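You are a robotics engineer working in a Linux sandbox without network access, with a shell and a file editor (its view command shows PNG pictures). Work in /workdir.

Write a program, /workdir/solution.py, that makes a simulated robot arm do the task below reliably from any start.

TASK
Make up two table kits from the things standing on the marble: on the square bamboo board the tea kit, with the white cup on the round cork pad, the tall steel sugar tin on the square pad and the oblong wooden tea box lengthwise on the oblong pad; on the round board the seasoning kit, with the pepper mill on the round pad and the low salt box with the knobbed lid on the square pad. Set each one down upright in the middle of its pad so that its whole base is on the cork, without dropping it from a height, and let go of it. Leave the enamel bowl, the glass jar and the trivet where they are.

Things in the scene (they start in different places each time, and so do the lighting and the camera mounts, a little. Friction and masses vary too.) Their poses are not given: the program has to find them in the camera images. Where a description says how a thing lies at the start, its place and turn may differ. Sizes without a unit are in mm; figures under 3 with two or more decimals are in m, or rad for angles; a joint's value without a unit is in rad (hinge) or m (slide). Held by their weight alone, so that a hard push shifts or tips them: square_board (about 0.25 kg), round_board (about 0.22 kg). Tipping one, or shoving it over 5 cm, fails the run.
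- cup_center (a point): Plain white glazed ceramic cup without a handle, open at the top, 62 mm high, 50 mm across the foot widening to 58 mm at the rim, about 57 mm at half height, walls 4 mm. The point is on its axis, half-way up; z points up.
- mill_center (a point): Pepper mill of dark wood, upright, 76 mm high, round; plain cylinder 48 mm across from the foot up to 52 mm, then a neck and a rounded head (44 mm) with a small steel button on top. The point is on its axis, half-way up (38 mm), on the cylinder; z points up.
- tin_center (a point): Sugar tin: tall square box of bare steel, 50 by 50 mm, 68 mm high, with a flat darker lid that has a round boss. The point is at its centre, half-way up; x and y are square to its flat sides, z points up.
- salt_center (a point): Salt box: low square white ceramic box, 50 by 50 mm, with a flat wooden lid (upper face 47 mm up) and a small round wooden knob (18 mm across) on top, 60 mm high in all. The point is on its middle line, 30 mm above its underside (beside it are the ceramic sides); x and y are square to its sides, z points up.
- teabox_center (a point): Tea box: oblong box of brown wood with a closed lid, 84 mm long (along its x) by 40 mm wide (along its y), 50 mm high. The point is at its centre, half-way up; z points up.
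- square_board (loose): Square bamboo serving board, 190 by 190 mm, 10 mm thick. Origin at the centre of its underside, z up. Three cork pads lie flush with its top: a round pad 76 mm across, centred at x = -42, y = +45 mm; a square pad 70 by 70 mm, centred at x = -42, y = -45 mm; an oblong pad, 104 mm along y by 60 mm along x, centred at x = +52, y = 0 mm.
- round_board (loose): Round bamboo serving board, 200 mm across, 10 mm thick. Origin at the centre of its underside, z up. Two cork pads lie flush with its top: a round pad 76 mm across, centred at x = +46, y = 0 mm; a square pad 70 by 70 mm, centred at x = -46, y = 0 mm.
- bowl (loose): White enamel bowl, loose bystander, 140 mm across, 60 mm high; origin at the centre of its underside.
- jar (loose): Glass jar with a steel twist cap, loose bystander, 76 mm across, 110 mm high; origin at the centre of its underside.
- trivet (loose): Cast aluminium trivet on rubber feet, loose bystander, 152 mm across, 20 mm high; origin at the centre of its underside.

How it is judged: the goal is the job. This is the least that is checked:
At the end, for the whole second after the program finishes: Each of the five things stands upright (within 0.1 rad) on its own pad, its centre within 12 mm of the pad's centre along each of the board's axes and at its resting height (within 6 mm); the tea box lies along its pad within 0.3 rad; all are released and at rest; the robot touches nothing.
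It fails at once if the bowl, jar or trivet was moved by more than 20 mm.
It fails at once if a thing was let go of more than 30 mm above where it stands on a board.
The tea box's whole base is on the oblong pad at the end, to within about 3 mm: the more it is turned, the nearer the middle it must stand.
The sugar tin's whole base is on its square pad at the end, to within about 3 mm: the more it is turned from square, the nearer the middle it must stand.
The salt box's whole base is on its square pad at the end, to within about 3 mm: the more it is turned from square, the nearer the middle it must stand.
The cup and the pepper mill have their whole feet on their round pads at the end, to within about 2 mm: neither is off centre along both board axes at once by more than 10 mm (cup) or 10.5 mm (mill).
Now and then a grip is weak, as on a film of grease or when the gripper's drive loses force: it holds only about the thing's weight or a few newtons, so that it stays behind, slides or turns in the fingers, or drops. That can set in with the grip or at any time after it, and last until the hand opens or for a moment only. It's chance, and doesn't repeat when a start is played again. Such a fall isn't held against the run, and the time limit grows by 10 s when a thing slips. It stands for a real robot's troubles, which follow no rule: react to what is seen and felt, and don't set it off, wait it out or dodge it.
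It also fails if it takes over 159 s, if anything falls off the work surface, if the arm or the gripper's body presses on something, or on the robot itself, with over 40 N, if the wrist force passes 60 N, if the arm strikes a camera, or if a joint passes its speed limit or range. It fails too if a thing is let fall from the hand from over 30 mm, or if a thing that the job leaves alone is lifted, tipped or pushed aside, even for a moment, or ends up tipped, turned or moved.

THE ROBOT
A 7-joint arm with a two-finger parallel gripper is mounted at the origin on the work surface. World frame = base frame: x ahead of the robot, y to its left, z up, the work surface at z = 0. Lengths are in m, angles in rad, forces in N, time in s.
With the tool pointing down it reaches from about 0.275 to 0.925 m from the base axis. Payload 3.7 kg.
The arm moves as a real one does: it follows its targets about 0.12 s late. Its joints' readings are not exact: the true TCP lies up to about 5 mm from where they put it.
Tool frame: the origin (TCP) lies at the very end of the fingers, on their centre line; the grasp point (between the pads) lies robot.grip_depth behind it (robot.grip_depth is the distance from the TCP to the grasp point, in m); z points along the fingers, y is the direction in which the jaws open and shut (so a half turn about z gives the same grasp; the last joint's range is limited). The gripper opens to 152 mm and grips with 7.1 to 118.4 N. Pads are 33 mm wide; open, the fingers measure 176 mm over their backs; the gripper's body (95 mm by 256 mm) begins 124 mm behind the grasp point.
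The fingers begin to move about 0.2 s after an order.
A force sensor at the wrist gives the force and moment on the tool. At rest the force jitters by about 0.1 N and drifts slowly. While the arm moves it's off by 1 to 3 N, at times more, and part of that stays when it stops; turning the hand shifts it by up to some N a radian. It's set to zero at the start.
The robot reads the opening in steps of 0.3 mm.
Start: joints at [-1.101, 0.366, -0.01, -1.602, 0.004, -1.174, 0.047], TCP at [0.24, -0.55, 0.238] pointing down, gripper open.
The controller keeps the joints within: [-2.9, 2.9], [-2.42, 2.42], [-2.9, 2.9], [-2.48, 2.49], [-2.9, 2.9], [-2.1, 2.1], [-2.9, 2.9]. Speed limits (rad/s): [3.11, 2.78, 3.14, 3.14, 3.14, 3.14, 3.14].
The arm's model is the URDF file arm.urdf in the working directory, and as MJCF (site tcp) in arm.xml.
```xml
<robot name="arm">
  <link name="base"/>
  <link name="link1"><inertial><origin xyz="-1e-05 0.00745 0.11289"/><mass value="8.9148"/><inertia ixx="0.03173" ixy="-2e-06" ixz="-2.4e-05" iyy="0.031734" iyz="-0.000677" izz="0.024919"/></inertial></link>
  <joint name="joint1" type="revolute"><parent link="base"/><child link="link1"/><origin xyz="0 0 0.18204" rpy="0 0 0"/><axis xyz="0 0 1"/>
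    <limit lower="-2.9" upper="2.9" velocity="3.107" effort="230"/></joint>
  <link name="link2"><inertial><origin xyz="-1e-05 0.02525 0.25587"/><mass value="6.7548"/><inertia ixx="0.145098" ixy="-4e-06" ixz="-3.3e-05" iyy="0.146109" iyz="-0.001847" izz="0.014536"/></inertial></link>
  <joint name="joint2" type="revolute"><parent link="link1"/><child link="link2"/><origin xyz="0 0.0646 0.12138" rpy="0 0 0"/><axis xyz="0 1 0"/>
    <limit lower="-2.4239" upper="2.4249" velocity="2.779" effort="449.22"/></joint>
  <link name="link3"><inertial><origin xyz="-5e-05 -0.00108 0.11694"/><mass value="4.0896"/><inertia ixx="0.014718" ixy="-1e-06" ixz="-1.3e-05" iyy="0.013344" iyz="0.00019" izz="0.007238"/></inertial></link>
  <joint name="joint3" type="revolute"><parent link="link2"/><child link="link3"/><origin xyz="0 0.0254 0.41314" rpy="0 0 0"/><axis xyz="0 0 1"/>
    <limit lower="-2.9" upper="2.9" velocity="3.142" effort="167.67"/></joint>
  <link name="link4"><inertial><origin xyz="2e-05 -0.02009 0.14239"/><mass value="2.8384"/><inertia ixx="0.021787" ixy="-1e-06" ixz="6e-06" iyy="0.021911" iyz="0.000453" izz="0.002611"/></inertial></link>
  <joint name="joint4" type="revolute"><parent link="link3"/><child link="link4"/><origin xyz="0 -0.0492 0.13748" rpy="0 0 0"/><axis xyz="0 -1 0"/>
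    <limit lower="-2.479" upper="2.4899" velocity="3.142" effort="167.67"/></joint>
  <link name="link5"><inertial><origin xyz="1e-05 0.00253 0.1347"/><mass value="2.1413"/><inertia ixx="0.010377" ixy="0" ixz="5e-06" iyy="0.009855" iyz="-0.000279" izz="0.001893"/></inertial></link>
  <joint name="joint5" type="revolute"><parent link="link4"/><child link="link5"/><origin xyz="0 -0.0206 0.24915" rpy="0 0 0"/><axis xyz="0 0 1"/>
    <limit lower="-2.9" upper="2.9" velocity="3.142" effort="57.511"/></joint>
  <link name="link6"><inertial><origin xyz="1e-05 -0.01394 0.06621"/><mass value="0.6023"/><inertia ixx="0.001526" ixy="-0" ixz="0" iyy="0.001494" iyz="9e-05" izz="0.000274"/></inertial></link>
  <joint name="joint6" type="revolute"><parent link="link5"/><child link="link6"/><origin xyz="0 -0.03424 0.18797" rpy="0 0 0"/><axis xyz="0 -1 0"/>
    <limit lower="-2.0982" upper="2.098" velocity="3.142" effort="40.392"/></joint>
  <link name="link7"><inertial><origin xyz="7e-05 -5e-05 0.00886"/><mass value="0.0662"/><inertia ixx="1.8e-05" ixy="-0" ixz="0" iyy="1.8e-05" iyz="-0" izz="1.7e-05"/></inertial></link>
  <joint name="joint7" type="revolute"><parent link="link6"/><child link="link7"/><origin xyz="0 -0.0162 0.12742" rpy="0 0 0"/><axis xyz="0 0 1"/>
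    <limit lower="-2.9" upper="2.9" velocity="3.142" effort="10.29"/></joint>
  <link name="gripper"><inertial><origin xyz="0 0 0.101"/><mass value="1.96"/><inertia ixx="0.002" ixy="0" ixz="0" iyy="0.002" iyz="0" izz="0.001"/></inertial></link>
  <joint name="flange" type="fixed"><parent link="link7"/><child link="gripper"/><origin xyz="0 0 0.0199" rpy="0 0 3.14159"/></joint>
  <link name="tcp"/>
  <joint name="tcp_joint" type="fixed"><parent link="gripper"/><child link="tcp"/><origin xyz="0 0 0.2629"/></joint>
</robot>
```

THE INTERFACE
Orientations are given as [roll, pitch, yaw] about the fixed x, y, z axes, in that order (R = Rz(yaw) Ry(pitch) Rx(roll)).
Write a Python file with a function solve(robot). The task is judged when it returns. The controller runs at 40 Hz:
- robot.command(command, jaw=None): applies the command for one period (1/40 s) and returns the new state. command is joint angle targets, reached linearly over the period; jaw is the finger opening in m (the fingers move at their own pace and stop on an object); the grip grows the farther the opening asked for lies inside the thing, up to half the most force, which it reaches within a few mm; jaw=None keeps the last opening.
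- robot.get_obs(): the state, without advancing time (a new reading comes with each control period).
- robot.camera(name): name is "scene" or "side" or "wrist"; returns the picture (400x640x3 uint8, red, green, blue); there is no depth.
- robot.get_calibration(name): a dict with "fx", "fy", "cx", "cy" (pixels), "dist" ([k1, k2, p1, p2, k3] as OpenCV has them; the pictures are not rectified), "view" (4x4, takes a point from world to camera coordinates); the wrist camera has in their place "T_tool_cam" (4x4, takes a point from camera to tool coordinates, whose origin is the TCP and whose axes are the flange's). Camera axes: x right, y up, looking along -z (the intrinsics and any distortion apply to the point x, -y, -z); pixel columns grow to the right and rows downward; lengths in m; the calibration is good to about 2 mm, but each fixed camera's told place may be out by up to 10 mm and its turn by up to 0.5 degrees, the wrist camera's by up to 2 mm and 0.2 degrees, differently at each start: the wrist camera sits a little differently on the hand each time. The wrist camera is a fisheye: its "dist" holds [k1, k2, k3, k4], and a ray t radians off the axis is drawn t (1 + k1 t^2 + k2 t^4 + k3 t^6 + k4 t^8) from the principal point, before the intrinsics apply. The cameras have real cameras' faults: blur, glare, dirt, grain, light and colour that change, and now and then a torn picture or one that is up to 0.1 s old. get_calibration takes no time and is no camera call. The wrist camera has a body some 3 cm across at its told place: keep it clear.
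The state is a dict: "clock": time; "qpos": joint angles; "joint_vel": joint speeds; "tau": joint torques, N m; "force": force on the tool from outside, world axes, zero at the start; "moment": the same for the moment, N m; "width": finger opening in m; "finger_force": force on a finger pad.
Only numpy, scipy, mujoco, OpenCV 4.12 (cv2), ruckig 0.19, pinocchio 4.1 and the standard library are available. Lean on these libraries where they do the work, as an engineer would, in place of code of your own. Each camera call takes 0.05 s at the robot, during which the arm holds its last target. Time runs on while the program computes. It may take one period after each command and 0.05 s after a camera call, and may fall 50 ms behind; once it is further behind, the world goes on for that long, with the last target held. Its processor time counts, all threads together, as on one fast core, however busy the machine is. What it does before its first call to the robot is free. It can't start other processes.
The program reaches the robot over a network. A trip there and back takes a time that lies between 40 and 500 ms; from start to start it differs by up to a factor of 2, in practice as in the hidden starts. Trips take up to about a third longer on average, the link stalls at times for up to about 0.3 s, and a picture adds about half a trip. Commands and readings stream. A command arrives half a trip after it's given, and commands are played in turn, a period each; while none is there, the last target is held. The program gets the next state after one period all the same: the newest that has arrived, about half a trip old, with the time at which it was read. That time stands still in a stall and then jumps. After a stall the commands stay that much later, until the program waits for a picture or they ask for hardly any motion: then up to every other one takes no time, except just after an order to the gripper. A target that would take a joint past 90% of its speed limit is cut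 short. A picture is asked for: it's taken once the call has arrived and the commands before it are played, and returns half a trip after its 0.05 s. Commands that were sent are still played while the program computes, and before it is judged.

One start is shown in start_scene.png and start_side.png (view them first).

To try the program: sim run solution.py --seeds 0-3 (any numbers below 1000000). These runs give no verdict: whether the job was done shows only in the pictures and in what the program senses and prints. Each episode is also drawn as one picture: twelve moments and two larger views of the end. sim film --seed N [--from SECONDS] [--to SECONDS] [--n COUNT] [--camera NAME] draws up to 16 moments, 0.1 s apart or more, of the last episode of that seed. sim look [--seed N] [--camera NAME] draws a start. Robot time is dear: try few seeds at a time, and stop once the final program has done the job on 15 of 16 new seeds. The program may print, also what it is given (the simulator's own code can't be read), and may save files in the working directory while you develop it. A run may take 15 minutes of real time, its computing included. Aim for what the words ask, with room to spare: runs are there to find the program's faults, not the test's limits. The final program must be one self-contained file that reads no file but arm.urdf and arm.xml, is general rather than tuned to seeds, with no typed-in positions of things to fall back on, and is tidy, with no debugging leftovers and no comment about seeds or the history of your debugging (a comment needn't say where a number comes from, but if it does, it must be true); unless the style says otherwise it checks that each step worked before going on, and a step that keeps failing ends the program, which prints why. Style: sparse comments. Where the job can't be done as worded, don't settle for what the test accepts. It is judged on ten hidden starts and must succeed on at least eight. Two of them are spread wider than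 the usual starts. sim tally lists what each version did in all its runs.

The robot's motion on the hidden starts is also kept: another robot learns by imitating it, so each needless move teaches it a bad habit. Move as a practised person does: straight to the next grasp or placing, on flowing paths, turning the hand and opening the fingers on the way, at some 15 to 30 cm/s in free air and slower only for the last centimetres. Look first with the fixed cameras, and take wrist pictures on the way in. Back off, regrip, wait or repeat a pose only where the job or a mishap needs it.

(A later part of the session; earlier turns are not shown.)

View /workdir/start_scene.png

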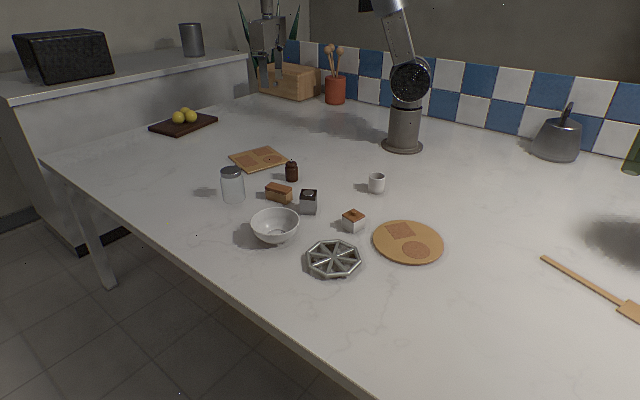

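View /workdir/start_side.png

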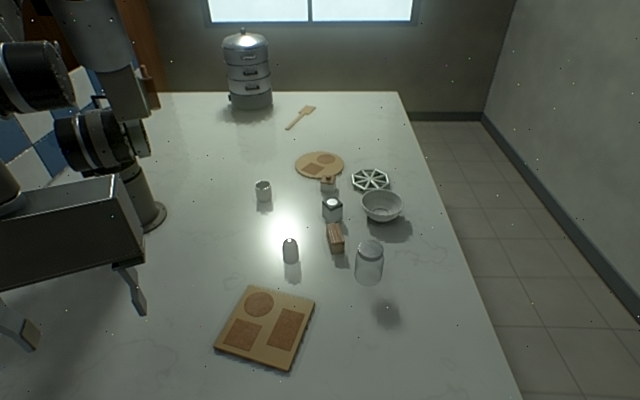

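```bash
cd /workdir && grep -v '# DEV$' work.py > solution.py && wc -l solution.py && sed -n 1,560p solution.py
```

```bash
cd /workdir && sed -n '561,$p' solution.py
```

```text
1107 solution.py
"""Make up the tea kit and the seasoning kit.

Shape models are matched to the fixed cameras' pictures to find everything, and to a wrist
picture just above each grasp and each pad. Each step is checked, and a thing that slips out is
looked for, stood up if need be, and taken again.
"""
import collections
import copy
import functools
import itertools

import cv2
import mujoco
import numpy as np
from ruckig import ControlInterface, InputParameter, OutputParameter, Result, Ruckig
from scipy.interpolate import interp1d
from scipy.spatial.transform import Rotation

cv2.setNumThreads(1)

MM = 1e-3
UP = np.array([0.0, 0.0, 1.0])
HALF_TURN = np.diag([1.0, -1.0, -1.0, 1.0])


def pose(position=(0, 0, 0), yaw=0.0):
    c, s = np.cos(yaw), np.sin(yaw)
    x, y, z = position
    return np.array([[c, -s, 0, x], [s, c, 0, y], [0, 0, 1, z], [0, 0, 0, 1.0]])


def turn(rotvec, about=np.zeros(3)):
    T = np.eye(4)
    T[:3, :3] = cv2.Rodrigues(np.asarray(rotvec, float))[0]
    T[:3, 3] = about - T[:3, :3] @ about
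    return T


def apply(T, points):
    return points @ T[:3, :3].T + T[:3, 3]


def yaw_of(T):
    return np.arctan2(T[1, 0], T[0, 0])


def upright(T):
    return T[2, 2] > 0.95


def wrap(angle, period=2 * np.pi):
    return (angle + period / 2) % period - period / 2


def unit(v):
    return v / np.maximum(np.linalg.norm(v, axis=-1, keepdims=True), 1e-12)


def grid(reach, step, axes=np.eye(3)[:2]):
    ticks = np.arange(-round(reach / step), round(reach / step) + 1) * step
    return np.stack(np.meshgrid(ticks, ticks), -1).reshape(-1, 2) @ axes


# ---------------------------------------------------------------- shapes

# Ranges of brightness, warmth and redness, all as logs against the marble; then the worth of a match.
MATERIALS = {
    "white": ((-0.6, 0.6), (-0.12, 0.14), (-1, 1), 0.4),
    "hollow": ((-1.2, -0.05), (-0.12, 0.14), (-1, 1), 0.7),
    "steel": ((-1.3, -0.2), (-0.35, 0.08), (-1, 1), 0.8),
    "black": ((-3.0, -0.6), (-0.45, 0.12), (-1, 1), 1.0),
    "walnut": ((-3.0, -0.65), (0.14, 1.5), (0, 1), 1.0),
    "teak": ((-1.0, -0.2), (0.33, 2.0), (-0.02, 1), 1.0),
    "bamboo": ((-0.9, 0.15), (0.3, 2.0), (-1, -0.01), 1.0),
}


def circle(diameter, sides=24):
    a = np.arange(sides) * 2 * np.pi / sides
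    return np.c_[np.cos(a), np.sin(a)] * diameter / 2


def rectangle(x, y):
    return np.array([[1, 1], [-1, 1], [-1, -1], [1, -1]]) * (x / 2, y / 2)


def at_height(outline, z):
    return np.c_[outline, np.full(len(outline), z)] * MM


class Shape:
    """A convex body, as samples of its edges and its colours, about the centre of its underside.

    period: the turn after which it looks the same, or 0 if any will do.
    rings: (z, outline, material from here on up, whether it shows as a line), in mm, from the foot up.
    marks: (z, outline) of lines seen from above; those below the top show only through the mouth.
    spots: (z, points, material) of colours seen from above.
    """

    def __init__(self, period, rings, marks=(), spots=(), mouth=None):
        self.period, self.mouth = period, mouth and mouth * MM / 2
        loops = np.array([at_height(outline, z) for z, outline, _, _ in rings])
        self.corners = loops.reshape(-1, 3)
        self.radius = np.linalg.norm(self.corners[:, :2], axis=1).max()
        self.height = max([rings[-1][0]] + [z for z, _ in marks]) * MM
        self.centre = UP * self.height / 2
        self.half = np.append(abs(self.corners[:, :2]).max(0), self.height / 2)
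        self.boxy = loops.shape[1] == 4
        along = np.roll(loops, -1, axis=1) - loops
        flat = np.tile(UP, (1, loops.shape[1], 1))
        normals = np.concatenate([-flat, unit(np.cross(along[:-1], np.diff(loops, axis=0))), flat])
        edges, faces = [], []
        for i, (_, _, material, shows) in enumerate(rings):
            edges += self._lines(loops[i], loops[i] + along[i], normals[i], normals[i + 1], shows)
            if i + 1 < len(rings):
                sides = normals[i + 1]
                edges += self._lines(loops[i], loops[i + 1], np.roll(sides, 1, axis=0), sides, False)
                if material:
                    across = (0.2, 0.4, 0.6, 0.8) if len(sides) == 4 else (0.5,)
                    tall = loops[i + 1, 0, 2] - loops[i, 0, 2] > 20 * MM
                    for u, v in itertools.product(across, (0.3, 0.7) if tall else (0.5,)):
                        points = (loops + u * along)[i:i + 2].T @ (1 - v, v)
                        faces += [(p, n, list(MATERIALS).index(material)) for p, n in zip(points.T, sides)]
        if rings[0][2]:
            faces += [(p, -UP, list(MATERIALS).index(rings[0][2])) for p in at_height(circle(28, 12), 0)]
        for z, outline in marks:
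            loop = at_height(outline, z)
            up = [UP] * len(loop)
            edges += self._lines(loop, np.roll(loop, -1, axis=0), up, up, True)
        for z, points, material in spots:
            faces += [(p, UP, list(MATERIALS).index(material)) for p in at_height(points, z)]
        self.points, self.steps, self.left, self.right, self.shows = map(np.array, zip(*edges))
        self.spots, self.facing, self.materials = map(np.array, zip(*faces))
        self.sunk = (self.left[:, 2] == 1) & (self.points[:, 2] < self.height / 2) & bool(mouth)

    @staticmethod
    def _lines(starts, ends, left, right, shows):
        samples = []
        for a, b, n, m in zip(starts, ends, left, right):
            count = max(1, round(np.linalg.norm(b - a) / (6 * MM)))
            samples += [(a + (b - a) * (k + 0.5) / count, (b - a) / count, n, m, shows) for k in range(count)]
        return samples

    def distance(self, T, points):
        local = abs((points - T[:3, 3]) @ T[:3, :3] - self.centre)
        if not self.boxy:
            local[..., 0], local[..., 1] = np.hypot(local[..., 0], local[..., 1]), 0
        beyond = local - self.half
        return np.linalg.norm(beyond.clip(min=0), axis=-1) + beyond.max(-1).clip(max=0)

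    def settle(self, T, spot):
        """The shift that brings the body from T to rest with its centre over the spot."""
        return spot - np.append(apply(T, self.centre)[:2], apply(T, self.corners)[:, 2].min())

    def seen_from(self, eye):
        rays = eye - self.points
        left, right = (rays * self.left).sum(1) > 0, (rays * self.right).sum(1) > 0
        edges = (left != right) | (left & self.shows)
        if self.mouth:
            p, ray = self.points[self.sunk], rays[self.sunk]
            exits = p[:, :2] + ray[:, :2] * (self.height - p[:, 2:]) / ray[:, 2:]
            edges[self.sunk] &= np.hypot(*exits.T) < self.mouth
        slant = (unit(eye - self.spots) * self.facing).sum(1)
        return edges, np.where(slant > 0.25, slant, 0)


PADS = {
    "cup": ("square_board", (-42, 45), 0.0),
    "tin": ("square_board", (-42, -45), 0.0),
    "teabox": ("square_board", (52, 0), np.pi / 2),
    "mill": ("round_board", (46, 0), 0.0),
    "salt": ("round_board", (-46, 0), 0.0),
}
BOARDS = ("square_board", "round_board")
BYSTANDERS = ("bowl", "jar", "trivet")
SHAPES = {
    "cup": Shape(0, [(0, circle(50), "white", True), (31, circle(57), "white", False), (62, circle(58), None, True)],
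                 [(62, circle(50)), (8, circle(44))], [(62, circle(22, 12), "hollow")], mouth=50),
    "mill": Shape(0, [(0, circle(48), "walnut", True), (52, circle(48), "walnut", False),
                      (65, circle(44), None, False), (72, circle(32), None, False)],
                  [(75, circle(11, 8))], [(72, circle(28, 12), "walnut")]),
    "tin": Shape(np.pi / 2, [(0, rectangle(50, 50), "steel", True), (58, rectangle(50, 50), "black", True),
                             (64, rectangle(48, 48), None, False)],
                 [(67, circle(37))], [(64, rectangle(39, 39), "black"), (64, rectangle(36, 36), "black")]),
    "salt": Shape(np.pi / 2, [(0, rectangle(50, 50), "white", True), (42, rectangle(50, 50), "teak", True),
                              (47, rectangle(46, 46), None, False)],
                  [(58, circle(17, 8))], [(47, circle(36, 12), "teak"), (47, rectangle(36, 36), "teak")]),
    "teabox": Shape(np.pi, [(0, rectangle(84, 40), "bamboo", True), (41, rectangle(84, 40), "teak", True),
                            (50, rectangle(83, 39), None, False)],
                    spots=[(50, rectangle(x, 24), "teak") for x in (14, 42, 70)]),
    "square_board": Shape(2 * np.pi, [(0, rectangle(190, 190), None, False), (10, rectangle(190, 190), None, True)],
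                          [(10, circle(76) + (-42, 45)), (10, rectangle(70, 70) + (-42, -45)),
                           (10, rectangle(60, 104) + (52, 0))],
                          [(10, rectangle(165, 165), "bamboo"), (10, circle(170, 12), "bamboo")]),
    "round_board": Shape(2 * np.pi, [(0, circle(200, 36), None, False), (10, circle(200, 36), None, True)],
                         [(10, circle(76) + (46, 0)), (10, rectangle(70, 70) + (-46, 0))],
                         [(10, circle(175, 16), "bamboo")]),
    "bowl": Shape(0, [(0, circle(64), None, False), (18, circle(104), "white", False),
                      (38, circle(128), "white", False), (60, circle(140), None, True)],
                  [(60, circle(132)), (6, circle(58))], [(60, circle(80, 12), "white")], mouth=132),
    "jar": Shape(0, [(0, circle(76), "white", True), (86, circle(76), None, False), (97, circle(68), "steel", True),
                     (110, circle(68), None, True)], spots=[(110, circle(40, 24), "steel")]),
    "trivet": Shape(np.pi / 4, [(12, circle(156, 8), None, False), (16, circle(156, 8), None, True)],
                    [(16, rectangle(120, 10) @ pose(yaw=k * np.pi / 4)[:2, :2]) for k in range(4)]
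                    + [(16, circle(138, 8))], [(16, circle(100, 12), "steel")]),
}


# ---------------------------------------------------------------- vision

COLOUR_AXES = (np.linspace(-3.0, 1.0, 48), np.linspace(-0.7, 1.7, 48), np.linspace(-0.15, 0.125, 12))


def colour_table():
    """How well each colour suits each material; the last entry is for hidden pixels."""
    colours, rows = np.meshgrid(*COLOUR_AXES, indexing="ij"), []
    for *ranges, worth in MATERIALS.values():
        miss = sum(((c - c.clip(*r)) / slack) ** 2 for c, r, slack in zip(colours, ranges, (0.25, 0.13, 0.1)))
        rows.append(np.append((worth + 0.5) * np.exp(-miss) - 0.5, 0))
    return np.float32(rows)


COLOUR_TABLE = colour_table()
HIDDEN = COLOUR_TABLE.shape[1] - 1
COLOUR_TRUST = {"scene": 0.4, "side": 0.2, "wrist": 0.3}


class Camera:
    def __init__(self, name, calibration):
        c = calibration
        self.name, self.fisheye = name, "T_tool_cam" in c
        self.K = np.array([[c["fx"], 0, c["cx"]], [0, c["fy"], c["cy"]], [0, 0, 1]])
        self.dist = np.array(c["dist"], float)
        self.mount = (np.array(c["T_tool_cam"]) if self.fisheye else np.linalg.inv(c["view"])) @ HALF_TURN

    def pixels(self, points):
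        flat = points[:, :2] / np.maximum(points[:, 2:], 0.01)
        if self.fisheye:
            return cv2.fisheye.distortPoints(flat[None], self.K, self.dist)[0]
        return flat * self.K.diagonal()[:2] + self.K[:2, 2]


class View:
    """A picture, reduced to edge directions and to colours against the marble."""

    def __init__(self, camera, image, tool=np.eye(4)):
        self.camera = camera
        self.carrier = tool if camera.fisheye else np.eye(4)
        self.place()
        if camera.fisheye:
            image = image[:288]
        else:
            image = cv2.undistort(image, camera.K, camera.dist)
        blur = 1.2 if camera.fisheye else 0.7
        log = cv2.log(cv2.GaussianBlur(np.float32(image), (0, 0), blur) + float(2 + 0.08 * image[::8, ::8].mean()))
        self.edges = self._edges(log)
        self.tints = cv2.transform(log, np.array([[0.35, 0.45, 0.2], [1, 0, -1], [1, -2, 1]]))
        self.colours = self._colours(self.tints, slice(0, 26) if camera.fisheye else slice(14, 42))
        self.soft = None

    def place(self):
        self.eye = (self.carrier @ self.camera.mount)[:3, 3]
        self.inverse = np.linalg.inv(self.carrier @ self.camera.mount)

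    @staticmethod
    def _edges(log):
        gx, gy = cv2.Scharr(log, -1, 1, 0, scale=1 / 32), cv2.Scharr(log, -1, 0, 1, scale=1 / 32)
        xx, xy, yy = (cv2.transform(a * b, np.ones((1, 3))) for a, b in ((gx, gx), (gx, gy), (gy, gy)))
        energy = xx + yy
        floor = 5 * np.median(energy[::4, ::4]) + 2e-4
        scale = 1 / (cv2.dilate(energy, np.ones((3, 3))) + floor)
        return cv2.merge([(xx - yy) * scale, 2 * xy * scale, np.ones_like(xx)])

    @staticmethod
    def _colours(tints, rows):
        """Index into the colour table. rows: where, at an eighth of the size, most is marble."""
        small = np.ascontiguousarray(tints[4::8, 4::8])
        usual = np.median(small[rows, 10:-10], axis=(0, 1))
        marble = np.float32((abs(small[..., 1] - usual[1]) < 0.15) & (small[..., 0] > usual[0] - 0.6))[..., None]
        local = cv2.GaussianBlur(np.dstack([small * marble, marble]), (0, 0), 3.5)
        ground = cv2.resize((local[..., :3] + 0.01 * usual) / (local[..., 3:] + 0.01), tints.shape[1::-1])
        index = 0
        for values, axis in zip(cv2.split(tints - ground), COLOUR_AXES):
            steps = (values - float(axis[0])) / float(axis[1] - axis[0])
            index = index * len(axis) + np.int16(steps.clip(0, len(axis) - 1) + 0.5)
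        return index

    def shadowless(self):
        """A copy whose edges are mostly those of hue."""
        view = copy.copy(self)
        view.edges = self._edges(cv2.transform(self.tints, np.diag([0.7, 1.7, 1.7]))) * self.edges[..., 2:]
        view.colours, view.soft = self.colours.copy(), None
        return view

    def project(self, points):
        return self.camera.pixels(apply(self.inverse, points))

    def sample(self, layer, points):
        u, v = np.int32(self.project(points).round()).T
        return layer[v.clip(0, layer.shape[0] - 1), u.clip(0, layer.shape[1] - 1)]

    def hide(self, corners):
        """Disregard what a convex body covers."""
        hull = cv2.convexHull(np.int32(self.project(corners).round()))
        for layer, blank in ((self.edges, (0, 0, 0)), (self.colours, HIDDEN)):
            cv2.fillConvexPoly(layer, hull, blank)
            cv2.polylines(layer, [hull], True, blank, 5 if self.camera.fisheye else 2)
        self.soft = None

    def match(self, shape, T, offsets, coarse):
        """Agreement with the shape at T moved by each offset, and the share of it that is in sight."""
        if coarse and self.soft is None:
            self.soft = cv2.GaussianBlur(self.edges, (0, 0), 1.5 if self.camera.fisheye else 0.9)
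        seen, slant = shape.seen_from((self.eye - T[:3, 3]) @ T[:3, :3])
        seen = np.flatnonzero(seen)[::1 + seen.sum() // 80 if coarse else 1]
        points, lit = shape.points[seen], slant > 0
        n, m = len(points), len(offsets)
        model = apply(T, np.concatenate([shape.centre[None], points, points + shape.steps[seen], shape.spots[lit]]))
        uv = np.float32(self.project(np.concatenate([model[0] + offsets, model])))
        shifts, uv = (uv[:m] - uv[m]).T[..., None], uv[m + 1:].T
        du, dv = uv[:, n:2 * n] - uv[:, :n]
        length = np.hypot(du, dv) + 1e-6
        weights = np.stack([(dv * dv - du * du) / length, -2 * du * dv / length, length], 1) / length.sum()
        found = cv2.remap(self.soft if coarse else self.edges, *(shifts + uv[:, None, :n]), cv2.INTER_LINEAR)
        found = found.reshape(m, -1)
        score = found @ (weights * np.float32([1, 1, 0])).ravel() * (1.5 if coarse else 1)
        sight = found @ (weights * np.float32([0, 0, 1])).ravel()
        if lit.any():
            bins = cv2.remap(self.colours, *(shifts + uv[:, None, 2 * n:]), cv2.INTER_NEAREST, borderValue=HIDDEN)
            colour = COLOUR_TABLE.ravel()[bins + shape.materials[lit] * COLOUR_TABLE.shape[1]]
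            score = score + COLOUR_TRUST[self.camera.name] * (colour @ np.float32(slant[lit] / slant.sum()))
        return score, sight


def rate(shape, T, views, offsets=np.zeros((1, 3)), coarse=False):
    score, sight = np.mean([view.match(shape, T, offsets, coarse) for view in views], axis=0)
    return score / (0.3 + 0.7 * sight)


def best_of(shape, poses, views, offsets, coarse=False):
    scores = np.array([rate(shape, T, views, offsets, coarse) for T in poses])
    i, j = np.unravel_index(scores.argmax(), scores.shape)
    return scores[i, j], pose(offsets[j]) @ poses[i]


def spun(shape, T, angles, axis=UP):
    return [turn(axis * a, apply(T, shape.centre)) @ T for a in angles]


def polish(shape, T, views, steps=(2 * MM, 1 * MM, 0.5 * MM), frame=np.eye(3)):
    """Climb to the best match, sliding along the frame's first two rows and turning about its third."""
    turns = (0,) if not shape.period and abs(T[:3, 2] @ frame[2]) > 0.99 else (0, -1, 1, -2, 2)
    for step in steps:
        poses = spun(shape, T, np.array(turns) * step * 1.5 / shape.radius, frame[2])
        score, T = best_of(shape, poses, views, grid(3 * step, step, frame[:2]))
    return score, T


def locate(shape, T, views, reach):
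    turns = (0,) if not shape.period and upright(T) else np.arange(-2, 3) * 5 * MM / shape.radius
    _, T = best_of(shape, spun(shape, T, turns), views, grid(reach, 3 * MM), coarse=True)
    return polish(shape, T, views)


def yaws(shape, step):
    count = max(1, round(shape.period * shape.radius / step))
    return np.arange(count) * shape.period / count


def workspace(step):
    points = grid(0.62, step) + (0.6, 0, 0)
    return points, (points[:, 0] > 0.15) & (abs(np.hypot(*points[:, :2].T) - 0.63) < 0.39)


def align(view, seen, true):
    """Turn a fixed camera so that points it placed at `seen` come to lie at `true`."""
    rotation, _ = Rotation.align_vectors(unit(np.array(true) - view.eye), unit(np.array(seen) - view.eye))
    view.camera.mount = turn(rotation.as_rotvec(), view.eye) @ view.camera.mount
    view.place()


def find_boards(views):
    """Find both boards in each fixed view, and bring the views to agree on them."""
    points, inside = workspace(10 * MM)
    bamboo = sum(COLOUR_TABLE[list(MATERIALS).index("bamboo")][v.sample(v.colours, points)] for v in views)
    bamboo = cv2.GaussianBlur(bamboo.reshape(round(len(points) ** 0.5), -1), (0, 0), 5).ravel()
    fits, offsets = {}, grid(36 * MM, 6 * MM)
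    for spot in range(2):
        centre = points[inside][bamboo[inside].argmax()]
        inside &= np.linalg.norm(points - centre, axis=1) > 0.2
        for name in BOARDS:
            shape = SHAPES[name]
            poses = [pose(centre, a) for a in yaws(shape, 17.5 * MM)]
            rough = [[best_of(shape, [T], [v], offsets, coarse=True) for v in views] for T in poses]
            rough.sort(key=lambda each: -total(each))
            fits[name, spot] = max(([polish(shape, T, [v], (3 * MM, 1.5 * MM)) for v, (_, T) in zip(views, each)]
                                    for each in rough[:4]), key=total)
    spots = max(((0, 1), (1, 0)), key=lambda spots: sum(total(fits[key]) for key in zip(BOARDS, spots)))
    seen = np.array([[T for _, T in fits[key]] for key in zip(BOARDS, spots)])
    agreed = seen[..., :3, 3].mean(axis=1)
    for i, view in enumerate(views):
        align(view, seen[:, i, :3, 3], agreed)
    return {name: polish(SHAPES[name], pose(agreed[i], yaw_of(seen[i, 0])), views, (3 * MM, 1.5 * MM))
            for i, name in enumerate(BOARDS)}


def total(fits):
    return sum(score for score, _ in fits)


def busy_cells(views):
    """Patches of the workspace where no view shows bare marble, as (centre, offsets)."""
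    points, inside = workspace(6 * MM)
    points = points[inside]
    for view in views:
        busy = cv2.blur((view.edges[..., :2] ** 2).sum(2) + 0.2 * (1 - view.edges[..., 2]), (25, 25))
        points = points[np.maximum(*(view.sample(busy, points + UP * z) for z in (0.035, 0.09))) > 0.06]
    cells = np.floor(points / 0.1) @ (1, 100, 0)
    patches = [points[cells == cell] for cell in np.unique(cells)]
    return [(p.mean(0), p - p.mean(0)) for p in patches]


def overlaps(name, T, others):
    return any(np.linalg.norm(T[:2, 3] - S[:2, 3]) < SHAPES[name].half[1] + SHAPES[n].half[1] - 5 * MM
               for n, S in others.items())


def find_all(views):
    """Name -> (score, pose). The clearest match is taken first, and its pixels are denied to the rest."""
    found = find_boards(views)
    cells, options = busy_cells(views), {}
    for name in (*PADS, *BYSTANDERS):
        shape = SHAPES[name]
        rough = [best_of(shape, [pose(centre, a) for a in yaws(shape, 20 * MM)], views, offsets, coarse=True)
                 for centre, offsets in cells]
        rough = [fit for fit in rough if not overlaps(name, fit[1], {n: found[n][1] for n in BOARDS})]
        rough.sort(key=lambda fit: -fit[0])
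        options[name] = [polish(shape, T, views, (2 * MM,))[1] for _, T in rough[:10]]
    while options:
        taken = {n: T for n, (_, T) in found.items()}
        score, name, T = max(((rate(SHAPES[n], T, views)[0] - overlaps(n, T, taken), n, T)
                              for n in options for T in options[n]), key=lambda option: option[0])
        found[name] = polish(SHAPES[name], T, views, (1.5 * MM,))
        del options[name]
        for view in views:
            view.hide(apply(found[name][1], SHAPES[name].corners))
    return found


def find_fallen(shape, views, cells, ground):
    """The best match among all the ways a thing can come to rest. ground(point) is the spot below a point."""
    on_side = turn((0, np.pi / 2, 0))
    sides = [on_side, on_side @ pose(yaw=np.pi / 2)] if shape.period == np.pi else [on_side]
    families = [[pose(yaw=a) @ side for a in np.arange(16) * np.pi / 8] for side in sides]
    families += [[pose(yaw=a) @ end for a in yaws(shape, 14 * MM)] for end in (np.eye(4), HALF_TURN)]
    fits = []
    for family in families:
        rough = [best_of(shape, [pose(shape.settle(T, ground(centre))) @ T for T in family], views, offsets, True)
                 for centre, offsets in cells]
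        for _, T in sorted(rough, key=lambda fit: -fit[0])[:3]:
            T = pose(shape.settle(T, ground(apply(T, shape.centre)))) @ T
            fits += [locate(shape, S, views, 12 * MM) for S in spun(shape, T, (0, np.pi))]
    return max(fits, key=lambda fit: fit[0] - 0.03 * (1 - fit[1][2, 2]) ** 2, default=(0, None))


# ---------------------------------------------------------------- motion

PERIOD = 1 / 40
FAST, CREEP = 0.28, 0.006
JOINT_SPEED = 2.0
BUMP_FORCE, TOUCH_FORCE = 15.0, 3.0
MAX_OPENING = 152 * MM
METRIC = np.array([1, 1, 1, 0.17, 0.4])


class Failure(Exception):
    """The job cannot go on."""


class Setback(Exception):
    """A step did not work, and may be tried again."""


class Bump(Setback):
    """The hand met something on its way."""


def hand_parts(width, body=21):
    """Corners of the blocks that make up the fingers and the gripper's body, in the tool frame.

    body: its half thickness in mm; by default only as much as blocks the wrist camera's view.
    """
    parts = [list(itertools.product((-body, body), (y, y + 32), (-135, -230))) for y in range(-128, 128, 32)]
    levels = ((0, 0, 12), (-42, 0, 13), (-75, 5, 22), (-122, 5, 22), (-123, 5, 52), (-135, 5, 52))
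    for side, pair in itertools.product((-1, 1), itertools.pairwise(levels)):
        parts.append([(x, side * (width / MM / 2 + y), z) for z, *ys in pair for y in ys for x in (-16.5, 16.5)])
    return np.array(parts) * MM


@functools.cache
def hand_points(width):
    corners = hand_parts(width, body=47.5).reshape(-1, 3)
    corners = corners[corners[:, 2] > -0.2]
    return np.concatenate([corners, corners[corners[:, 0] > 0] * (0, 1, 1)])


def tool_pose(hand):
    """A hand is (x, y, z, yaw, tilt); it tilts about the line between its jaws."""
    return pose(hand[:3], hand[3]) @ turn((0, hand[4], 0)) @ HALF_TURN


def bearing(point):
    return np.arctan2(point[1], point[0])


def hand_at(tool):
    yaw = bearing(tool[:, 3]) + wrap(np.arctan2(tool[0, 1], -tool[1, 1]) - bearing(tool[:, 3]))
    return np.array([*tool[:3, 3], yaw, np.arctan2(-tool[2, 0], -tool[2, 2])])


def raised(hand, by):
    return hand + (0, 0, by, 0, 0)


def backed_off(hand):
    """Moved back the way it leans, so that the wrist camera sees what is below it."""
    return hand - 0.06 * np.array([*tool_pose(hand)[:2, 2], 0, 0, 0])


def arch(start, end, height):
    """Up to the height, across and down, with rounded corners."""
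    a, b = (raised(hand, max(0, height - hand[2])) for hand in (start, end))
    corner = (b - a) * min(0.5, 0.11 / (np.linalg.norm((b - a) * METRIC) + 1e-9))
    t = np.linspace(0, 1, 40)[:, None]
    up = a + (start - a) * (1 - t) ** 3 + corner * t ** 3
    down = b - corner * (1 - t) ** 3 + (end - b) * t ** 3
    return np.concatenate([up, np.linspace(up[-1], down[0], 60), down])


class Arm:
    def __init__(self, robot):
        self.robot = robot
        self.model = mujoco.MjModel.from_xml_path("arm.xml")
        self.data = mujoco.MjData(self.model)
        self.state = robot.get_obs()
        self.q = np.array(self.state["qpos"])
        self.hand = hand_at(self.tool())
        self.jaw = MAX_OPENING

    def forward(self, q):
        self.data.qpos[:] = q
        mujoco.mj_kinematics(self.model, self.data)
        T = pose(self.data.site("tcp").xpos)
        T[:3, :3] = self.data.site("tcp").xmat.reshape(3, 3)
        return T

    def inverse(self, hand, q):
        """Joint angles near q, with the third joint left as it is; None if there are none."""
        goal, jacobian = tool_pose(hand), np.zeros((6, 7))
        for _ in range(30):
```

```text
            T = self.forward(q)
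            error = np.append(goal[:3, 3] - T[:3, 3], Rotation.from_matrix(goal[:3, :3] @ T[:3, :3].T).as_rotvec())
            if abs(error).max() < 2e-5:
                return q if (abs(q) < abs(self.model.jnt_range).min(1) - 0.04).all() else None
            mujoco.mj_comPos(self.model, self.data)
            mujoco.mj_jacSite(self.model, self.data, jacobian[:3], jacobian[3:], self.model.site("tcp").id)
            jacobian[:, 2] = 0
            change = np.linalg.lstsq(jacobian, error, rcond=1e-4)[0]
            q = q + change / max(1, abs(change).max() / 0.3)
        return None

    def can_reach(self, hand):
        """Whether the arm can get there from above, and from behind if the hand leans."""
        q, above = self.q, raised(hand, 0.13)
        for a, b in itertools.pairwise((self.hand, backed_off(above), above, hand)):
            for between in np.linspace(a, b, 2 + int(np.linalg.norm((b - a) * METRIC) / 0.03))[1:]:
                q, before = self.inverse(between, q), q
                if q is None or abs(q - before).max() > 0.5:
                    return False
        return True

    def tool(self):
        return self.forward(self.state["qpos"])

    def step(self, hand):
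        q = self.inverse(hand, self.q)
        if q is None or abs(q - self.q).max() > 0.5:
            raise Failure("the arm cannot follow its path")
        periods = 1 + int(abs(q - self.q).max() / (JOINT_SPEED * PERIOD))
        for target in np.linspace(self.q, q, periods + 1)[1:]:
            self.state = self.robot.command(target, self.jaw)
        self.hand, self.q = hand, q

    def wait(self, seconds, until=lambda: False, drift=0.0):
        for _ in range(round(seconds / PERIOD)):
            self.step(raised(self.hand, drift * PERIOD))
            if until():
                return True
        return False

    def follow(self, path, speed=FAST, end_speed=0.0, jaw=None, jaw_within=None, until=lambda: False):
        """Run along the path. Brakes and returns True once `until` holds.

        The jaws are set on the way: once clear of the start, or else `jaw_within` of the end.
        """
        lengths = np.append(0, np.cumsum(np.linalg.norm(np.diff(path, axis=0) * METRIC, axis=1) + 1e-9))
        along = interp1d(lengths, path, axis=0)
        jaw_from = lengths[-1] - jaw_within if jaw_within else min(0.08, lengths[-1] / 2)
        timing, now, after = Ruckig(1, PERIOD), InputParameter(1), OutputParameter(1)
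        now.target_position, now.target_velocity = [lengths[-1]], [end_speed]
        now.max_velocity, now.max_acceleration, now.max_jerk = [speed], [0.7], [4.0]
        stopped, result, rest = False, Result.Working, np.linalg.norm(self.state["force"])
        while result == Result.Working:
            result = timing.update(now, after)
            after.pass_to_input(now)
            done = np.clip(after.new_position[0], 0, lengths[-1])
            if jaw is not None and done > jaw_from:
                self.jaw = jaw
            self.step(along(done))
            if np.linalg.norm(self.state["force"]) > rest + BUMP_FORCE:
                self.step(hand_at(self.tool()))
                self.wait(0.3)
                raise Bump("the hand met something")
            if not stopped and until():
                stopped = True
                now.control_interface, now.target_velocity = ControlInterface.Velocity, [0.0]
                now.max_acceleration, now.max_jerk = [2.0], [30.0]
        return stopped

    def touch_down(self, lowest):
        """Creep down until the load is borne. The target stays near the readings, in case they stall."""
        rest = self.state["force"][2]
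        for _ in range(round(8 / PERIOD)):
            height = self.tool()[2, 3]
            if self.state["force"][2] > rest + TOUCH_FORCE:
                self.step(raised(self.hand, 2 * MM))
                return
            if height < lowest:
                return
            self.step(raised(self.hand, -CREEP * PERIOD if height - self.hand[2] < 3 * MM else 0))
        raise Setback("it does not come down")


# ---------------------------------------------------------------- the job

GRIP_HEIGHT = {"cup": 42 * MM, "mill": 38 * MM, "tin": 38 * MM, "salt": 29 * MM, "teabox": 29 * MM}
SPARE_OPENINGS = (28 * MM, 20 * MM, 14 * MM)
FULL_SQUEEZE, LIGHT_SQUEEZE = 10 * MM, 0.45 * MM
# How far the pads sink in, per newton of grip.
PAD_GIVE = {"cup": 8e-6, "mill": 6e-6, "tin": 2.5e-6, "salt": 2.5e-6, "teabox": 2.5e-6}
FIXED_CAMERAS = ("scene", "side")
BOARD_TOP = 10 * MM
GOOD_MATCH = 0.4
FIRM_GRIP = 25.0
MAX_TILT = 1.1
MAX_ROUNDS, MAX_SETBACKS = 12, 4
CLEARANCE = 20 * MM


def crowding(gap):
    return (max(0, 16 * MM - gap) / (6 * MM)) ** 2


class Job:
    def __init__(self, robot):
        self.robot, self.arm = robot, Arm(robot)
        self.cameras = {name: Camera(name, robot.get_calibration(name)) for name in (*FIXED_CAMERAS, "wrist")}
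        self.poses = {}
        self.anchored = False
        self.lost = set()
        self.held = self.in_hand = self.grip_width = None
        self.secure = True

    def say(self, text):
        print(f"{self.arm.state['clock']:5.1f} s  {text}")

    # What is known

    def pad(self, name):
        board, (x, y), yaw = PADS[name]
        return self.poses[board] @ pose((x * MM, y * MM, BOARD_TOP), yaw)

    def ground(self, point):
        spot = point * (1, 1, 0)
        return spot + UP * BOARD_TOP * any(SHAPES[n].distance(self.poses[n], spot) < MM for n in BOARDS)

    def misplacement(self, name):
        local, period = np.linalg.inv(self.pad(name)) @ self.poses[name], SHAPES[name].period
        return local[:2, 3], wrap(yaw_of(local), period) if period else 0.0

    def done(self, name):
        offset, angle = self.misplacement(name)
        stray = abs(offset).max() + abs(angle) * SHAPES[name].half[0]
        return name not in self.lost and upright(self.poses[name]) and stray < 8 * MM

    def gaps(self, points, skip):
        """Distance from a cloud of points to each thing; bystanders get a wider berth."""
        return {n: SHAPES[n].distance(T, points).min(-1) - 5 * MM * (n in BYSTANDERS)
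                for n, T in self.poses.items() if n != skip}

    # Looking

    def view(self, camera):
        image = self.robot.camera(camera)
        self.arm.state = self.robot.get_obs()
        tool = self.arm.tool()
        view = View(self.cameras[camera], image, tool)
        for part in hand_parts(self.arm.state["width"]):
            view.hide(apply(tool, part))
        return view

    def survey(self):
        for _ in range(3):
            found = find_all([self.view(camera) for camera in FIXED_CAMERAS])
            unclear = [n for n, (score, _) in found.items() if score < (0.5 if n in BOARDS else 0.22)]
            if not unclear:
                self.poses = {n: T for n, (_, T) in found.items()}
                return
            self.cameras.update({n: Camera(n, self.robot.get_calibration(n)) for n in FIXED_CAMERAS})
        raise Failure(f"cannot make out: {', '.join(unclear)}")

    def in_sight(self, view):
        return [n for n, T in self.poses.items() if n not in self.lost and np.hypot(*(T[:2, 3] - view.eye[:2])) < 0.22
                and view.match(SHAPES[n], T, np.zeros((1, 3)), False)[1][0] > 0.6]

    def anchor(self, view):
        """Shift the fixed cameras, and all they found, to where the wrist camera sees it."""
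        offsets = grid(39 * MM, 3 * MM)
        scores = [rate(SHAPES[n], self.poses[n], [view], offsets, coarse=True)
                  for n in self.in_sight(view) if n not in BYSTANDERS]
        if not scores or np.mean(scores, axis=0).max() < 0.3:
            return
        shift = pose(offsets[np.mean(scores, axis=0).argmax()])
        self.poses = {n: shift @ T for n, T in self.poses.items()}
        for name in FIXED_CAMERAS:
            self.cameras[name].mount = shift @ self.cameras[name].mount
        self.anchored = True

    def update(self, name, view, reach, inertia=0.05):
        """Refine a pose; a match farther off must beat the one close by. Returns whether the thing is there."""
        shape = SHAPES[name]
        if name in BOARDS and view.camera.fisheye:
            view = view.shadowless()
            for n in PADS:
                view.hide(apply(self.poses[n], SHAPES[n].corners))
        near = polish(shape, self.poses[name], [view], (0.7 * MM, 0.4 * MM))
        far = locate(shape, self.poses[name], [view], reach)
        score, T = far if far[0] > near[0] + inertia else near
        if score < GOOD_MATCH:
            return False
        riders = [n for n in PADS if PADS[n][0] == name and n != self.held and self.done(n)]
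        for n in riders:
            self.poses[n] = T @ np.linalg.inv(self.poses[name]) @ self.poses[n]
        self.poses[name] = T
        return True

    def search(self, name, wrist):
        """Find a thing that has gone astray, and any that it has knocked, with all three cameras."""
        views = [wrist, *(self.view(camera) for camera in FIXED_CAMERAS)]
        around, cells = self.poses[name][:3, 3], busy_cells(views[1:])
        to_beat = {name: 0.33}
        for n, T in self.poses.items():
            if n in PADS and n != name and np.linalg.norm(T[:3, 3] - around) < 0.15:
                score = max(locate(SHAPES[n], T, some, 6 * MM)[0] for some in (views, views[1:]))
                if score < GOOD_MATCH:
                    to_beat[n] = max(GOOD_MATCH, score + 0.12)
        for n, view in itertools.product(self.poses.keys() - {*to_beat, *BOARDS}, views):
            view.hide(apply(self.poses[n], SHAPES[n].corners))
        for n in to_beat:
            spot = self.ground(apply(self.poses[n], SHAPES[n].centre))
            nearby = [cell for cell in cells if np.linalg.norm(cell[0] - spot) < 0.2]
            stages = (([(spot, grid(36 * MM, 4 * MM))], 0.5 if n == "cup" else 0.62), (nearby, 0.45), (cells, 0))
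            fits = []
            for area, enough in stages:
                fits.append(find_fallen(SHAPES[n], views, area, self.ground))
                score, T = max(fits, key=lambda fit: fit[0])
                if T is not None and max(score, rate(SHAPES[n], T, [wrist])[0] - 0.2) > enough:
                    break
            if score > to_beat[n]:
                self.poses[n] = T
                self.lost.discard(n)
                for view in views:
                    view.hide(apply(T, SHAPES[n].corners))
            elif n == name:
                self.lost.add(name)
                raise Setback("it is nowhere to be seen")

    def register(self, view, board):
        """Shift a fixed camera so that it sees the board where the wrist camera does."""
        score, T = locate(SHAPES[board], self.poses[board], [view], 12 * MM)
        if score > GOOD_MATCH:
            view.camera.mount = pose((self.poses[board] - T)[:3, 3]) @ view.camera.mount
            view.place()
        return view

    def shifted_load(self, expected, views):
        """The load's pose if it has clearly slid or turned between the fingers, else None."""
        shape, across = SHAPES[self.held], views[0].carrier[:3, 1]
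        frame = np.array([np.cross(UP, across), UP, across])
        firm, _ = best_of(shape, [expected], views, grid(3 * MM, MM, frame[:2]))
        turned = spun(shape, expected, np.linspace(-1.5, 1.5, 21), across)
        _, T = best_of(shape, turned, views, grid(18 * MM, 3 * MM, frame[:2]) - UP * 15 * MM, coarse=True)
        loose, T = polish(shape, T, views, (1.5 * MM, 0.7 * MM), frame)
        along, rise, _ = frame @ (apply(T, shape.centre) - apply(expected, shape.centre))
        moved = rise < -5 * MM or abs(along) > 6 * MM or T[:3, 2] @ expected[:3, 2] < np.cos(0.15)
        return T if moved and loose > max(firm + (0.1 if self.secure else 0.05), GOOD_MATCH) else None

    def check_load(self):
        """From above the pad, fix the board's pose and the load's."""
        def side_on(camera):
            x, y, _ = apply(np.linalg.inv(tool_pose(self.arm.hand)), self.cameras[camera].mount[:3, 3])
            return abs(x) / np.hypot(x, y) ** 1.5

        worse, better = sorted(FIXED_CAMERAS, key=side_on)
        fixed, wrist = self.view(better), self.view("wrist")
        if self.slack():
            return
        board = PADS[self.held][0]
        if not self.update(board, wrist, 18 * MM, inertia=0.01):
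            wrist = self.view("wrist")
            if not self.update(board, wrist, 45 * MM) and not self.update(board, fixed, 45 * MM):
                raise Setback("its board is not where it was seen")
        tool = wrist.carrier
        axes = tool[:3, :2].T * [[0.4], [1]]
        _, expected = best_of(SHAPES[self.held], [tool @ self.in_hand], [wrist], grid(2.5 * MM, 0.5 * MM, axes))
        views = [wrist, self.register(fixed, board)]
        shifted = self.shifted_load(expected, views)
        if shifted is not None or not self.secure:
            shifted = self.shifted_load(expected, views + [self.register(self.view(worse), board)])
        if shifted is not None:
            self.say(f"{self.held}: it has shifted in the fingers")
            self.secure = False
        self.in_hand = np.linalg.inv(tool) @ (expected if shifted is None else shifted)

    # Planning

    def grasps(self, name):
        """Ways to take a thing, as (hand, width). For a toppled one the hand leans, so that it can right it."""
        shape, T = SHAPES[name], self.poses[name]
        if abs(T[2, 2]) < 0.5:
            ways = [(bearing(T[:, 2]) + half * np.pi, lean * (1 - 2 * half))
                    for half in (0, 1) for lean in (0.8, 0.55, 0)]
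        else:
            first, count = (yaw_of(T), 4) if shape.boxy else (self.arm.hand[3], 24)
            ways = itertools.product(first + np.arange(count) * 2 * np.pi / count, (0,) if upright(T) else (-0.8, 0.8))
        for yaw, tilt in ways:
            tool = tool_pose((*apply(T, UP * GRIP_HEIGHT[name]), yaw, tilt)) @ pose(UP * self.robot.grip_depth)
            corners = apply(T, shape.corners)
            tool[2, 3] = max(tool[2, 3], corners[:, 2].min() + 7 * MM + 16.5 * MM * abs(np.sin(tilt)))
            yield hand_at(tool), round(np.ptp(corners @ tool[:3, 1]), 3)

    def effort(self, name, hand, width, spare):
        """The cost of a hand pose around a thing, and the least room that it leaves the fingers."""
        swing, twist = abs(hand[3] - self.arm.hand[3]), abs(hand[3] - bearing(hand))
        gap = min(self.gaps(apply(tool_pose(hand), hand_points(width + spare)), name).values())
        turning = swing + 0.4 * (swing > 0.2) + 2 * max(0, twist - 1.4) ** 2
        return turning + crowding(gap) + crowding(spare / 2), min(gap, spare / 2)

    def cheapest(self, options):
        """Of (cost, gap, hand, ...), the best that has room and is within reach, less its cost and gap."""
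        for _, gap, hand, *rest in sorted(options, key=lambda option: option[0]):
            if gap > -2 * MM and self.arm.can_reach(hand):
                return hand, *rest
        return None

    def best_grasp(self, name):
        options = []
        for hand, width in self.grasps(name):
            for spare in SPARE_OPENINGS:
                cost, gap = self.effort(name, hand, width, spare)
                options.append((cost + 50 * width - 10 * abs(hand[4]), gap, hand, width, width + spare))
        if best := self.cheapest(options):
            return best
        raise Setback("there is no room to grasp it")

    def placings(self, spot, angles, tilt):
        shape, load = SHAPES[self.held], apply(self.in_hand, SHAPES[self.held].corners)
        for yaw in angles:
            tool = tool_pose((0, 0, 0, yaw, tilt))
            tool = pose(shape.settle(tool @ self.in_hand, spot)) @ tool
            room = min(gap for n, gap in self.gaps(apply(tool, load), self.held).items() if n not in BOARDS)
            for spare in SPARE_OPENINGS[:2]:
                cost, gap = self.effort(self.held, hand_at(tool), self.grip_width, spare)
                yield cost, min(gap, room), hand_at(tool), self.grip_width + spare

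    def best_placing(self):
        """(hand, opening, whether on the pad). What cannot go there in this grip goes on free marble first."""
        shape, pad = SHAPES[self.held], self.pad(self.held)
        axis = (HALF_TURN @ self.in_hand)[:3, 2]
        tilt = -np.arctan2(axis[0], axis[2])
        angles = self.arm.hand[3] + np.arange(24) * np.pi / 12
        if abs(tilt) < MAX_TILT:
            square = yaw_of(pad) - yaw_of(tool_pose((0, 0, 0, 0, tilt)) @ self.in_hand)
            fitting = square + np.arange(0, 6.2, shape.period) if shape.boxy else angles
            if best := self.cheapest(self.placings(pad[:3, 3], fitting, tilt)):
                return *best, True
        spots, inside = workspace(0.03)
        spots = spots[inside & (abs(np.hypot(*spots[:, :2].T) - 0.53) < 0.12)]
        room = np.min(list(self.gaps(spots[:, None], self.held).values()), axis=0)
        for spot in spots[np.argsort(np.linalg.norm(spots - self.arm.hand[:3], axis=1) - 8 * room.clip(max=0.1))[:5]]:
            if abs(tilt) < MAX_TILT:
                options = self.placings(spot, angles, tilt)
            else:
                top_outward = bearing(spot) + np.pi * (tilt > 0) + np.linspace(-1.2, 1.2, 9)
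                options = self.placings(spot, top_outward, tilt - np.copysign(np.pi / 2, tilt))
            if best := self.cheapest(options):
                return *best, False
        raise Setback("there is no room to set it down")

    def next_thing(self):
        """First in the order with the least travel, the most room for the fingers and the fewest lifts."""
        if self.held or self.lost:
            return self.held or min(self.lost)
        names = [name for name in PADS if not self.done(name)]
        spot, pad = {n: self.poses[n][:3, 3] for n in names}, {n: self.pad(n)[:3, 3] for n in names}
        gaps = {n: self.gaps(np.array([apply(tool_pose(hand), hand_points(width + SPARE_OPENINGS[0]))
                                       for hand, width in self.grasps(n)]), n) for n in names}

        @functools.cache
        def cost(n, gone):
            line = np.linspace(spot[n], pad[n], 20)
            others = [pad[m] if m in gone else spot[m] for m in names if m != n]
            lifts = sum(np.linalg.norm(line - other, axis=1).min() < 0.075 for other in others)
            room = np.min([gap for m, gap in gaps[n].items() if m not in gone], axis=0).max()
            occupied = any(np.linalg.norm(pad[n] - other) < 0.075 for other in others)
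            return 0.12 * lifts + 0.2 * crowding(room) + occupied

        def length(order):
            starts = [self.arm.hand[:3]] + [pad[n] for n in order]
            return sum(np.linalg.norm(starts[i] - spot[n]) + cost(n, frozenset(order[:i]))
                       for i, n in enumerate(order))

        return min(itertools.permutations(names), key=length)[0] if names else None

    def route(self, end, lowest, opening=None, margin=CLEARANCE):
        """The lowest arch on which the hand and its load keep clear of everything."""
        if self.held:
            load = apply(self.in_hand, SHAPES[self.held].points[::3])
            clouds = [np.concatenate([hand_points(self.grip_width), load])] * 2
        else:
            clouds = [hand_points(self.arm.jaw), hand_points(opening or self.arm.jaw)]
        routes = []
        for height in lowest + np.arange(0, 0.15, 0.012):
            path = arch(self.arm.hand, end, height)
            hands = path[np.linspace(0, len(path) - 1, 30).astype(int)]
            swept = np.array([apply(tool_pose(hand), clouds[2 * i // len(hands)]) for i, hand in enumerate(hands)])
            gaps = np.array(list(self.gaps(swept, self.held).values()))
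            need = margin
            for i in (0, -1):
                away = np.linalg.norm((hands - hands[i])[:, :2], axis=1)
                need = np.minimum(need, gaps[:, [i]] - 2 * MM + 0.3 * away)
            short = max(0, (need - gaps).max())
            routes.append((height + 20 * short, path))
            if not short:
                break
        return min(routes, key=lambda option: option[0])[1]

    # Acting

    def approach(self, name):
        shape, T = SHAPES[name], self.poses[name]
        if name in self.lost:
            hover = np.array([*apply(T, shape.centre)[:2], 0.14, self.arm.hand[3], 0])
            opening, pause = 110 * MM, 0.3
        else:
            hand, _, opening = self.best_grasp(name)
            doubt = 0 if self.anchored else 30 * MM
            hover = raised(backed_off(hand), apply(T, shape.points)[:, 2].max() + 35 * MM + doubt - hand[2])
            # From a little beyond it, the elbow need not reverse on the way down; reversing makes the hand swerve.
            hover[:2] += 3 * MM * unit(hover[:2])
            opening, pause = opening + doubt, 0.1
            while min(self.gaps(apply(tool_pose(hover), hand_points(opening)), None).values()) < 20 * MM + doubt:
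                hover = raised(hover, 5 * MM)
        self.arm.follow(self.route(hover, hover[2] + 20 * MM * (name not in self.lost), opening), jaw=opening)
        self.arm.wait(pause)

    def inspect(self, name):
        """Come to hover over a thing, and fix its pose and its neighbours'. Returns whether to pick it now."""
        self.approach(name)
        view = self.view("wrist")
        if not self.anchored:
            self.anchor(view)
        for other in self.in_sight(view):
            if other != name and (self.lost or other not in PADS or not self.done(other)):
                self.update(other, view, 9 * MM)
        before = self.poses[name]
        if name not in self.lost and (self.update(name, view, 15 * MM)
                                      or self.update(name, self.view("wrist"), 24 * MM)):
            rolling = not upright(before) and np.linalg.norm((self.poses[name] - before)[:3, 3]) > 8 * MM
            return not rolling and not self.done(name)
        self.search(name, view)
        below = upright(self.poses[name]) and np.linalg.norm(self.poses[name][:2, 3] - self.arm.hand[:2]) < 60 * MM
        return below and self.update(name, self.view("wrist"), 6 * MM) and self.next_thing() == name

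    def pick(self, name):
        arm = self.arm
        hand, width, opening = self.best_grasp(name)
        _, room = self.effort(name, hand, width, opening - width)
        arm.jaw = opening
        arm.follow(self.route(hand, arm.hand[2]), np.interp(room / MM, (2, 7, 12), (0.02, 0.07, 0.16)))
        arm.jaw = width - FULL_SQUEEZE
        # Drifting up keeps the arm, which is still settling, from pressing the gripped thing down.
        firm = arm.wait(1.3, lambda: arm.state["finger_force"] > FIRM_GRIP and arm.state["width"] < width + 3 * MM,
                        drift=CREEP)
        if not firm or arm.state["width"] < width - 6 * MM:
            problem = f"poor grip: {arm.state['finger_force']:.0f} N at {arm.state['width'] / MM:.0f} mm"
            self.release(opening)
            raise Setback(problem)
        self.held, self.grip_width, self.secure = name, width, True
        self.in_hand = np.linalg.inv(tool_pose((*arm.tool()[:3, 3], *hand[3:]))) @ self.poses[name]
        self.in_hand[1, 3] = 0

    def release(self, opening):
        self.arm.jaw = opening
        parted = min(self.arm.state["width"] + 3 * MM, opening - 2 * MM)
        if not self.arm.wait(2.0, lambda: self.arm.state["width"] > parted):
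            raise Failure("the fingers do not open")
        self.held = None

    def slack(self):
        """Whether the fingers feel nothing. Until then, keeps track of the load and of weak spells."""
        force = self.arm.state["finger_force"]
        if force < 0.3:
            return True
        if self.arm.jaw < self.arm.state["width"] - 3 * MM and force < FIRM_GRIP:
            self.secure = False
        self.poses[self.held] = self.arm.tool() @ self.in_hand
        return False

    def carry(self, path, **manner):
        if not self.slack() and not self.arm.follow(path, until=self.slack, **manner):
            return
        self.arm.jaw, self.secure = self.grip_width - FULL_SQUEEZE, False
        if not self.arm.wait(0.6, lambda: self.arm.state["width"] < self.arm.jaw + 2 * MM and self.slack()):
            raise Setback("it slid in the fingers")
        T = self.poses[self.held]
        self.poses[self.held] = pose(self.ground(T[:3, 3]), yaw_of(T))
        self.lost.add(self.held)
        self.held = None
        raise Setback("it slipped out of the fingers")

    def place(self, retry):
        arm, name = self.arm, self.held
        arm.jaw = self.grip_width - FULL_SQUEEZE
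        hand, opening, on_pad = self.best_placing()
        # High enough for the fingertips to miss the thing, should it fall out at the last moment.
        hover = raised(hand, SHAPES[name].height - GRIP_HEIGHT[name] + self.robot.grip_depth + 3 * MM)
        self.carry(self.route(hover, hover[2] + 15 * MM, margin=(1 + retry) * CLEARANCE))
        planned = hand[2]
        if on_pad and abs(hand[4]) < 0.2:
            self.check_load()
            hand, opening, on_pad = self.best_placing()
        plain = on_pad and abs(hand[4]) < 0.05
        sure = plain and self.secure
        speed, creep_from = (0.1, 1.5 * MM) if sure else (0.05, 7 * MM)
        # The arm is stiff: with the grip eased, the fingers slide rather than press the thing down.
        eased = arm.state["width"] + PAD_GIVE[name] * arm.state["finger_force"] - LIGHT_SQUEEZE * (1 + retry / 4)
        try:
            self.carry(self.route(raised(hand, creep_from), arm.hand[2]), speed=speed, end_speed=CREEP,
                       jaw=eased, jaw_within=32 * MM - creep_from)
            arm.touch_down(hand[2] + MM if sure else min(planned, hand[2]) - 6 * MM)
        except Bump:
            plain = False
        self.release(opening)
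        shift = arm.tool()[:3, 3] - hand[:3]
        self.poses[name] = pose(shift * (1, 1, 0)) @ tool_pose(hand) @ self.in_hand
        self.lost.add(name)
        if plain and abs(shift[2]) < 3 * MM:
            view = self.view("wrist")
            self.update(PADS[name][0], view, 6 * MM)
            if self.update(name, view, 12 * MM, inertia=0.18):
                self.lost.discard(name)

    def run(self):
        self.survey()
        rounds, setbacks = collections.Counter(), 0
        while name := self.next_thing():
            rounds[name] += 1
            if rounds[name] > MAX_ROUNDS:
                raise Failure(f"{name}: still not on its pad after {MAX_ROUNDS} goes")
            retry = setbacks if self.held else 0
            try:
                if not self.held and self.inspect(name):
                    self.pick(name)
                if self.held:
                    self.place(retry)
            except Setback as setback:
                setbacks += 1
                if setbacks == MAX_SETBACKS:
                    raise Failure(f"{name}: {setback}, after {setbacks} setbacks in a row") from setback
                self.say(f"{name}: {setback}")
                continue
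            setbacks = 0
            if self.done(name):
                (x, y), angle = self.misplacement(name)
                self.say(f"{name}: on its pad, off by {x / MM:.1f}, {y / MM:.1f} mm and {angle:.2f} rad")
        if self.arm.hand[2] < 0.09:
            self.arm.follow([self.arm.hand, raised(self.arm.hand, 0.11 - self.arm.hand[2])])
        self.say("both kits are made up")


def solve(robot):
    job = Job(robot)
    try:
        job.run()
    except (Failure, Setback) as reason:
        job.say(f"stopping: {reason}")
```

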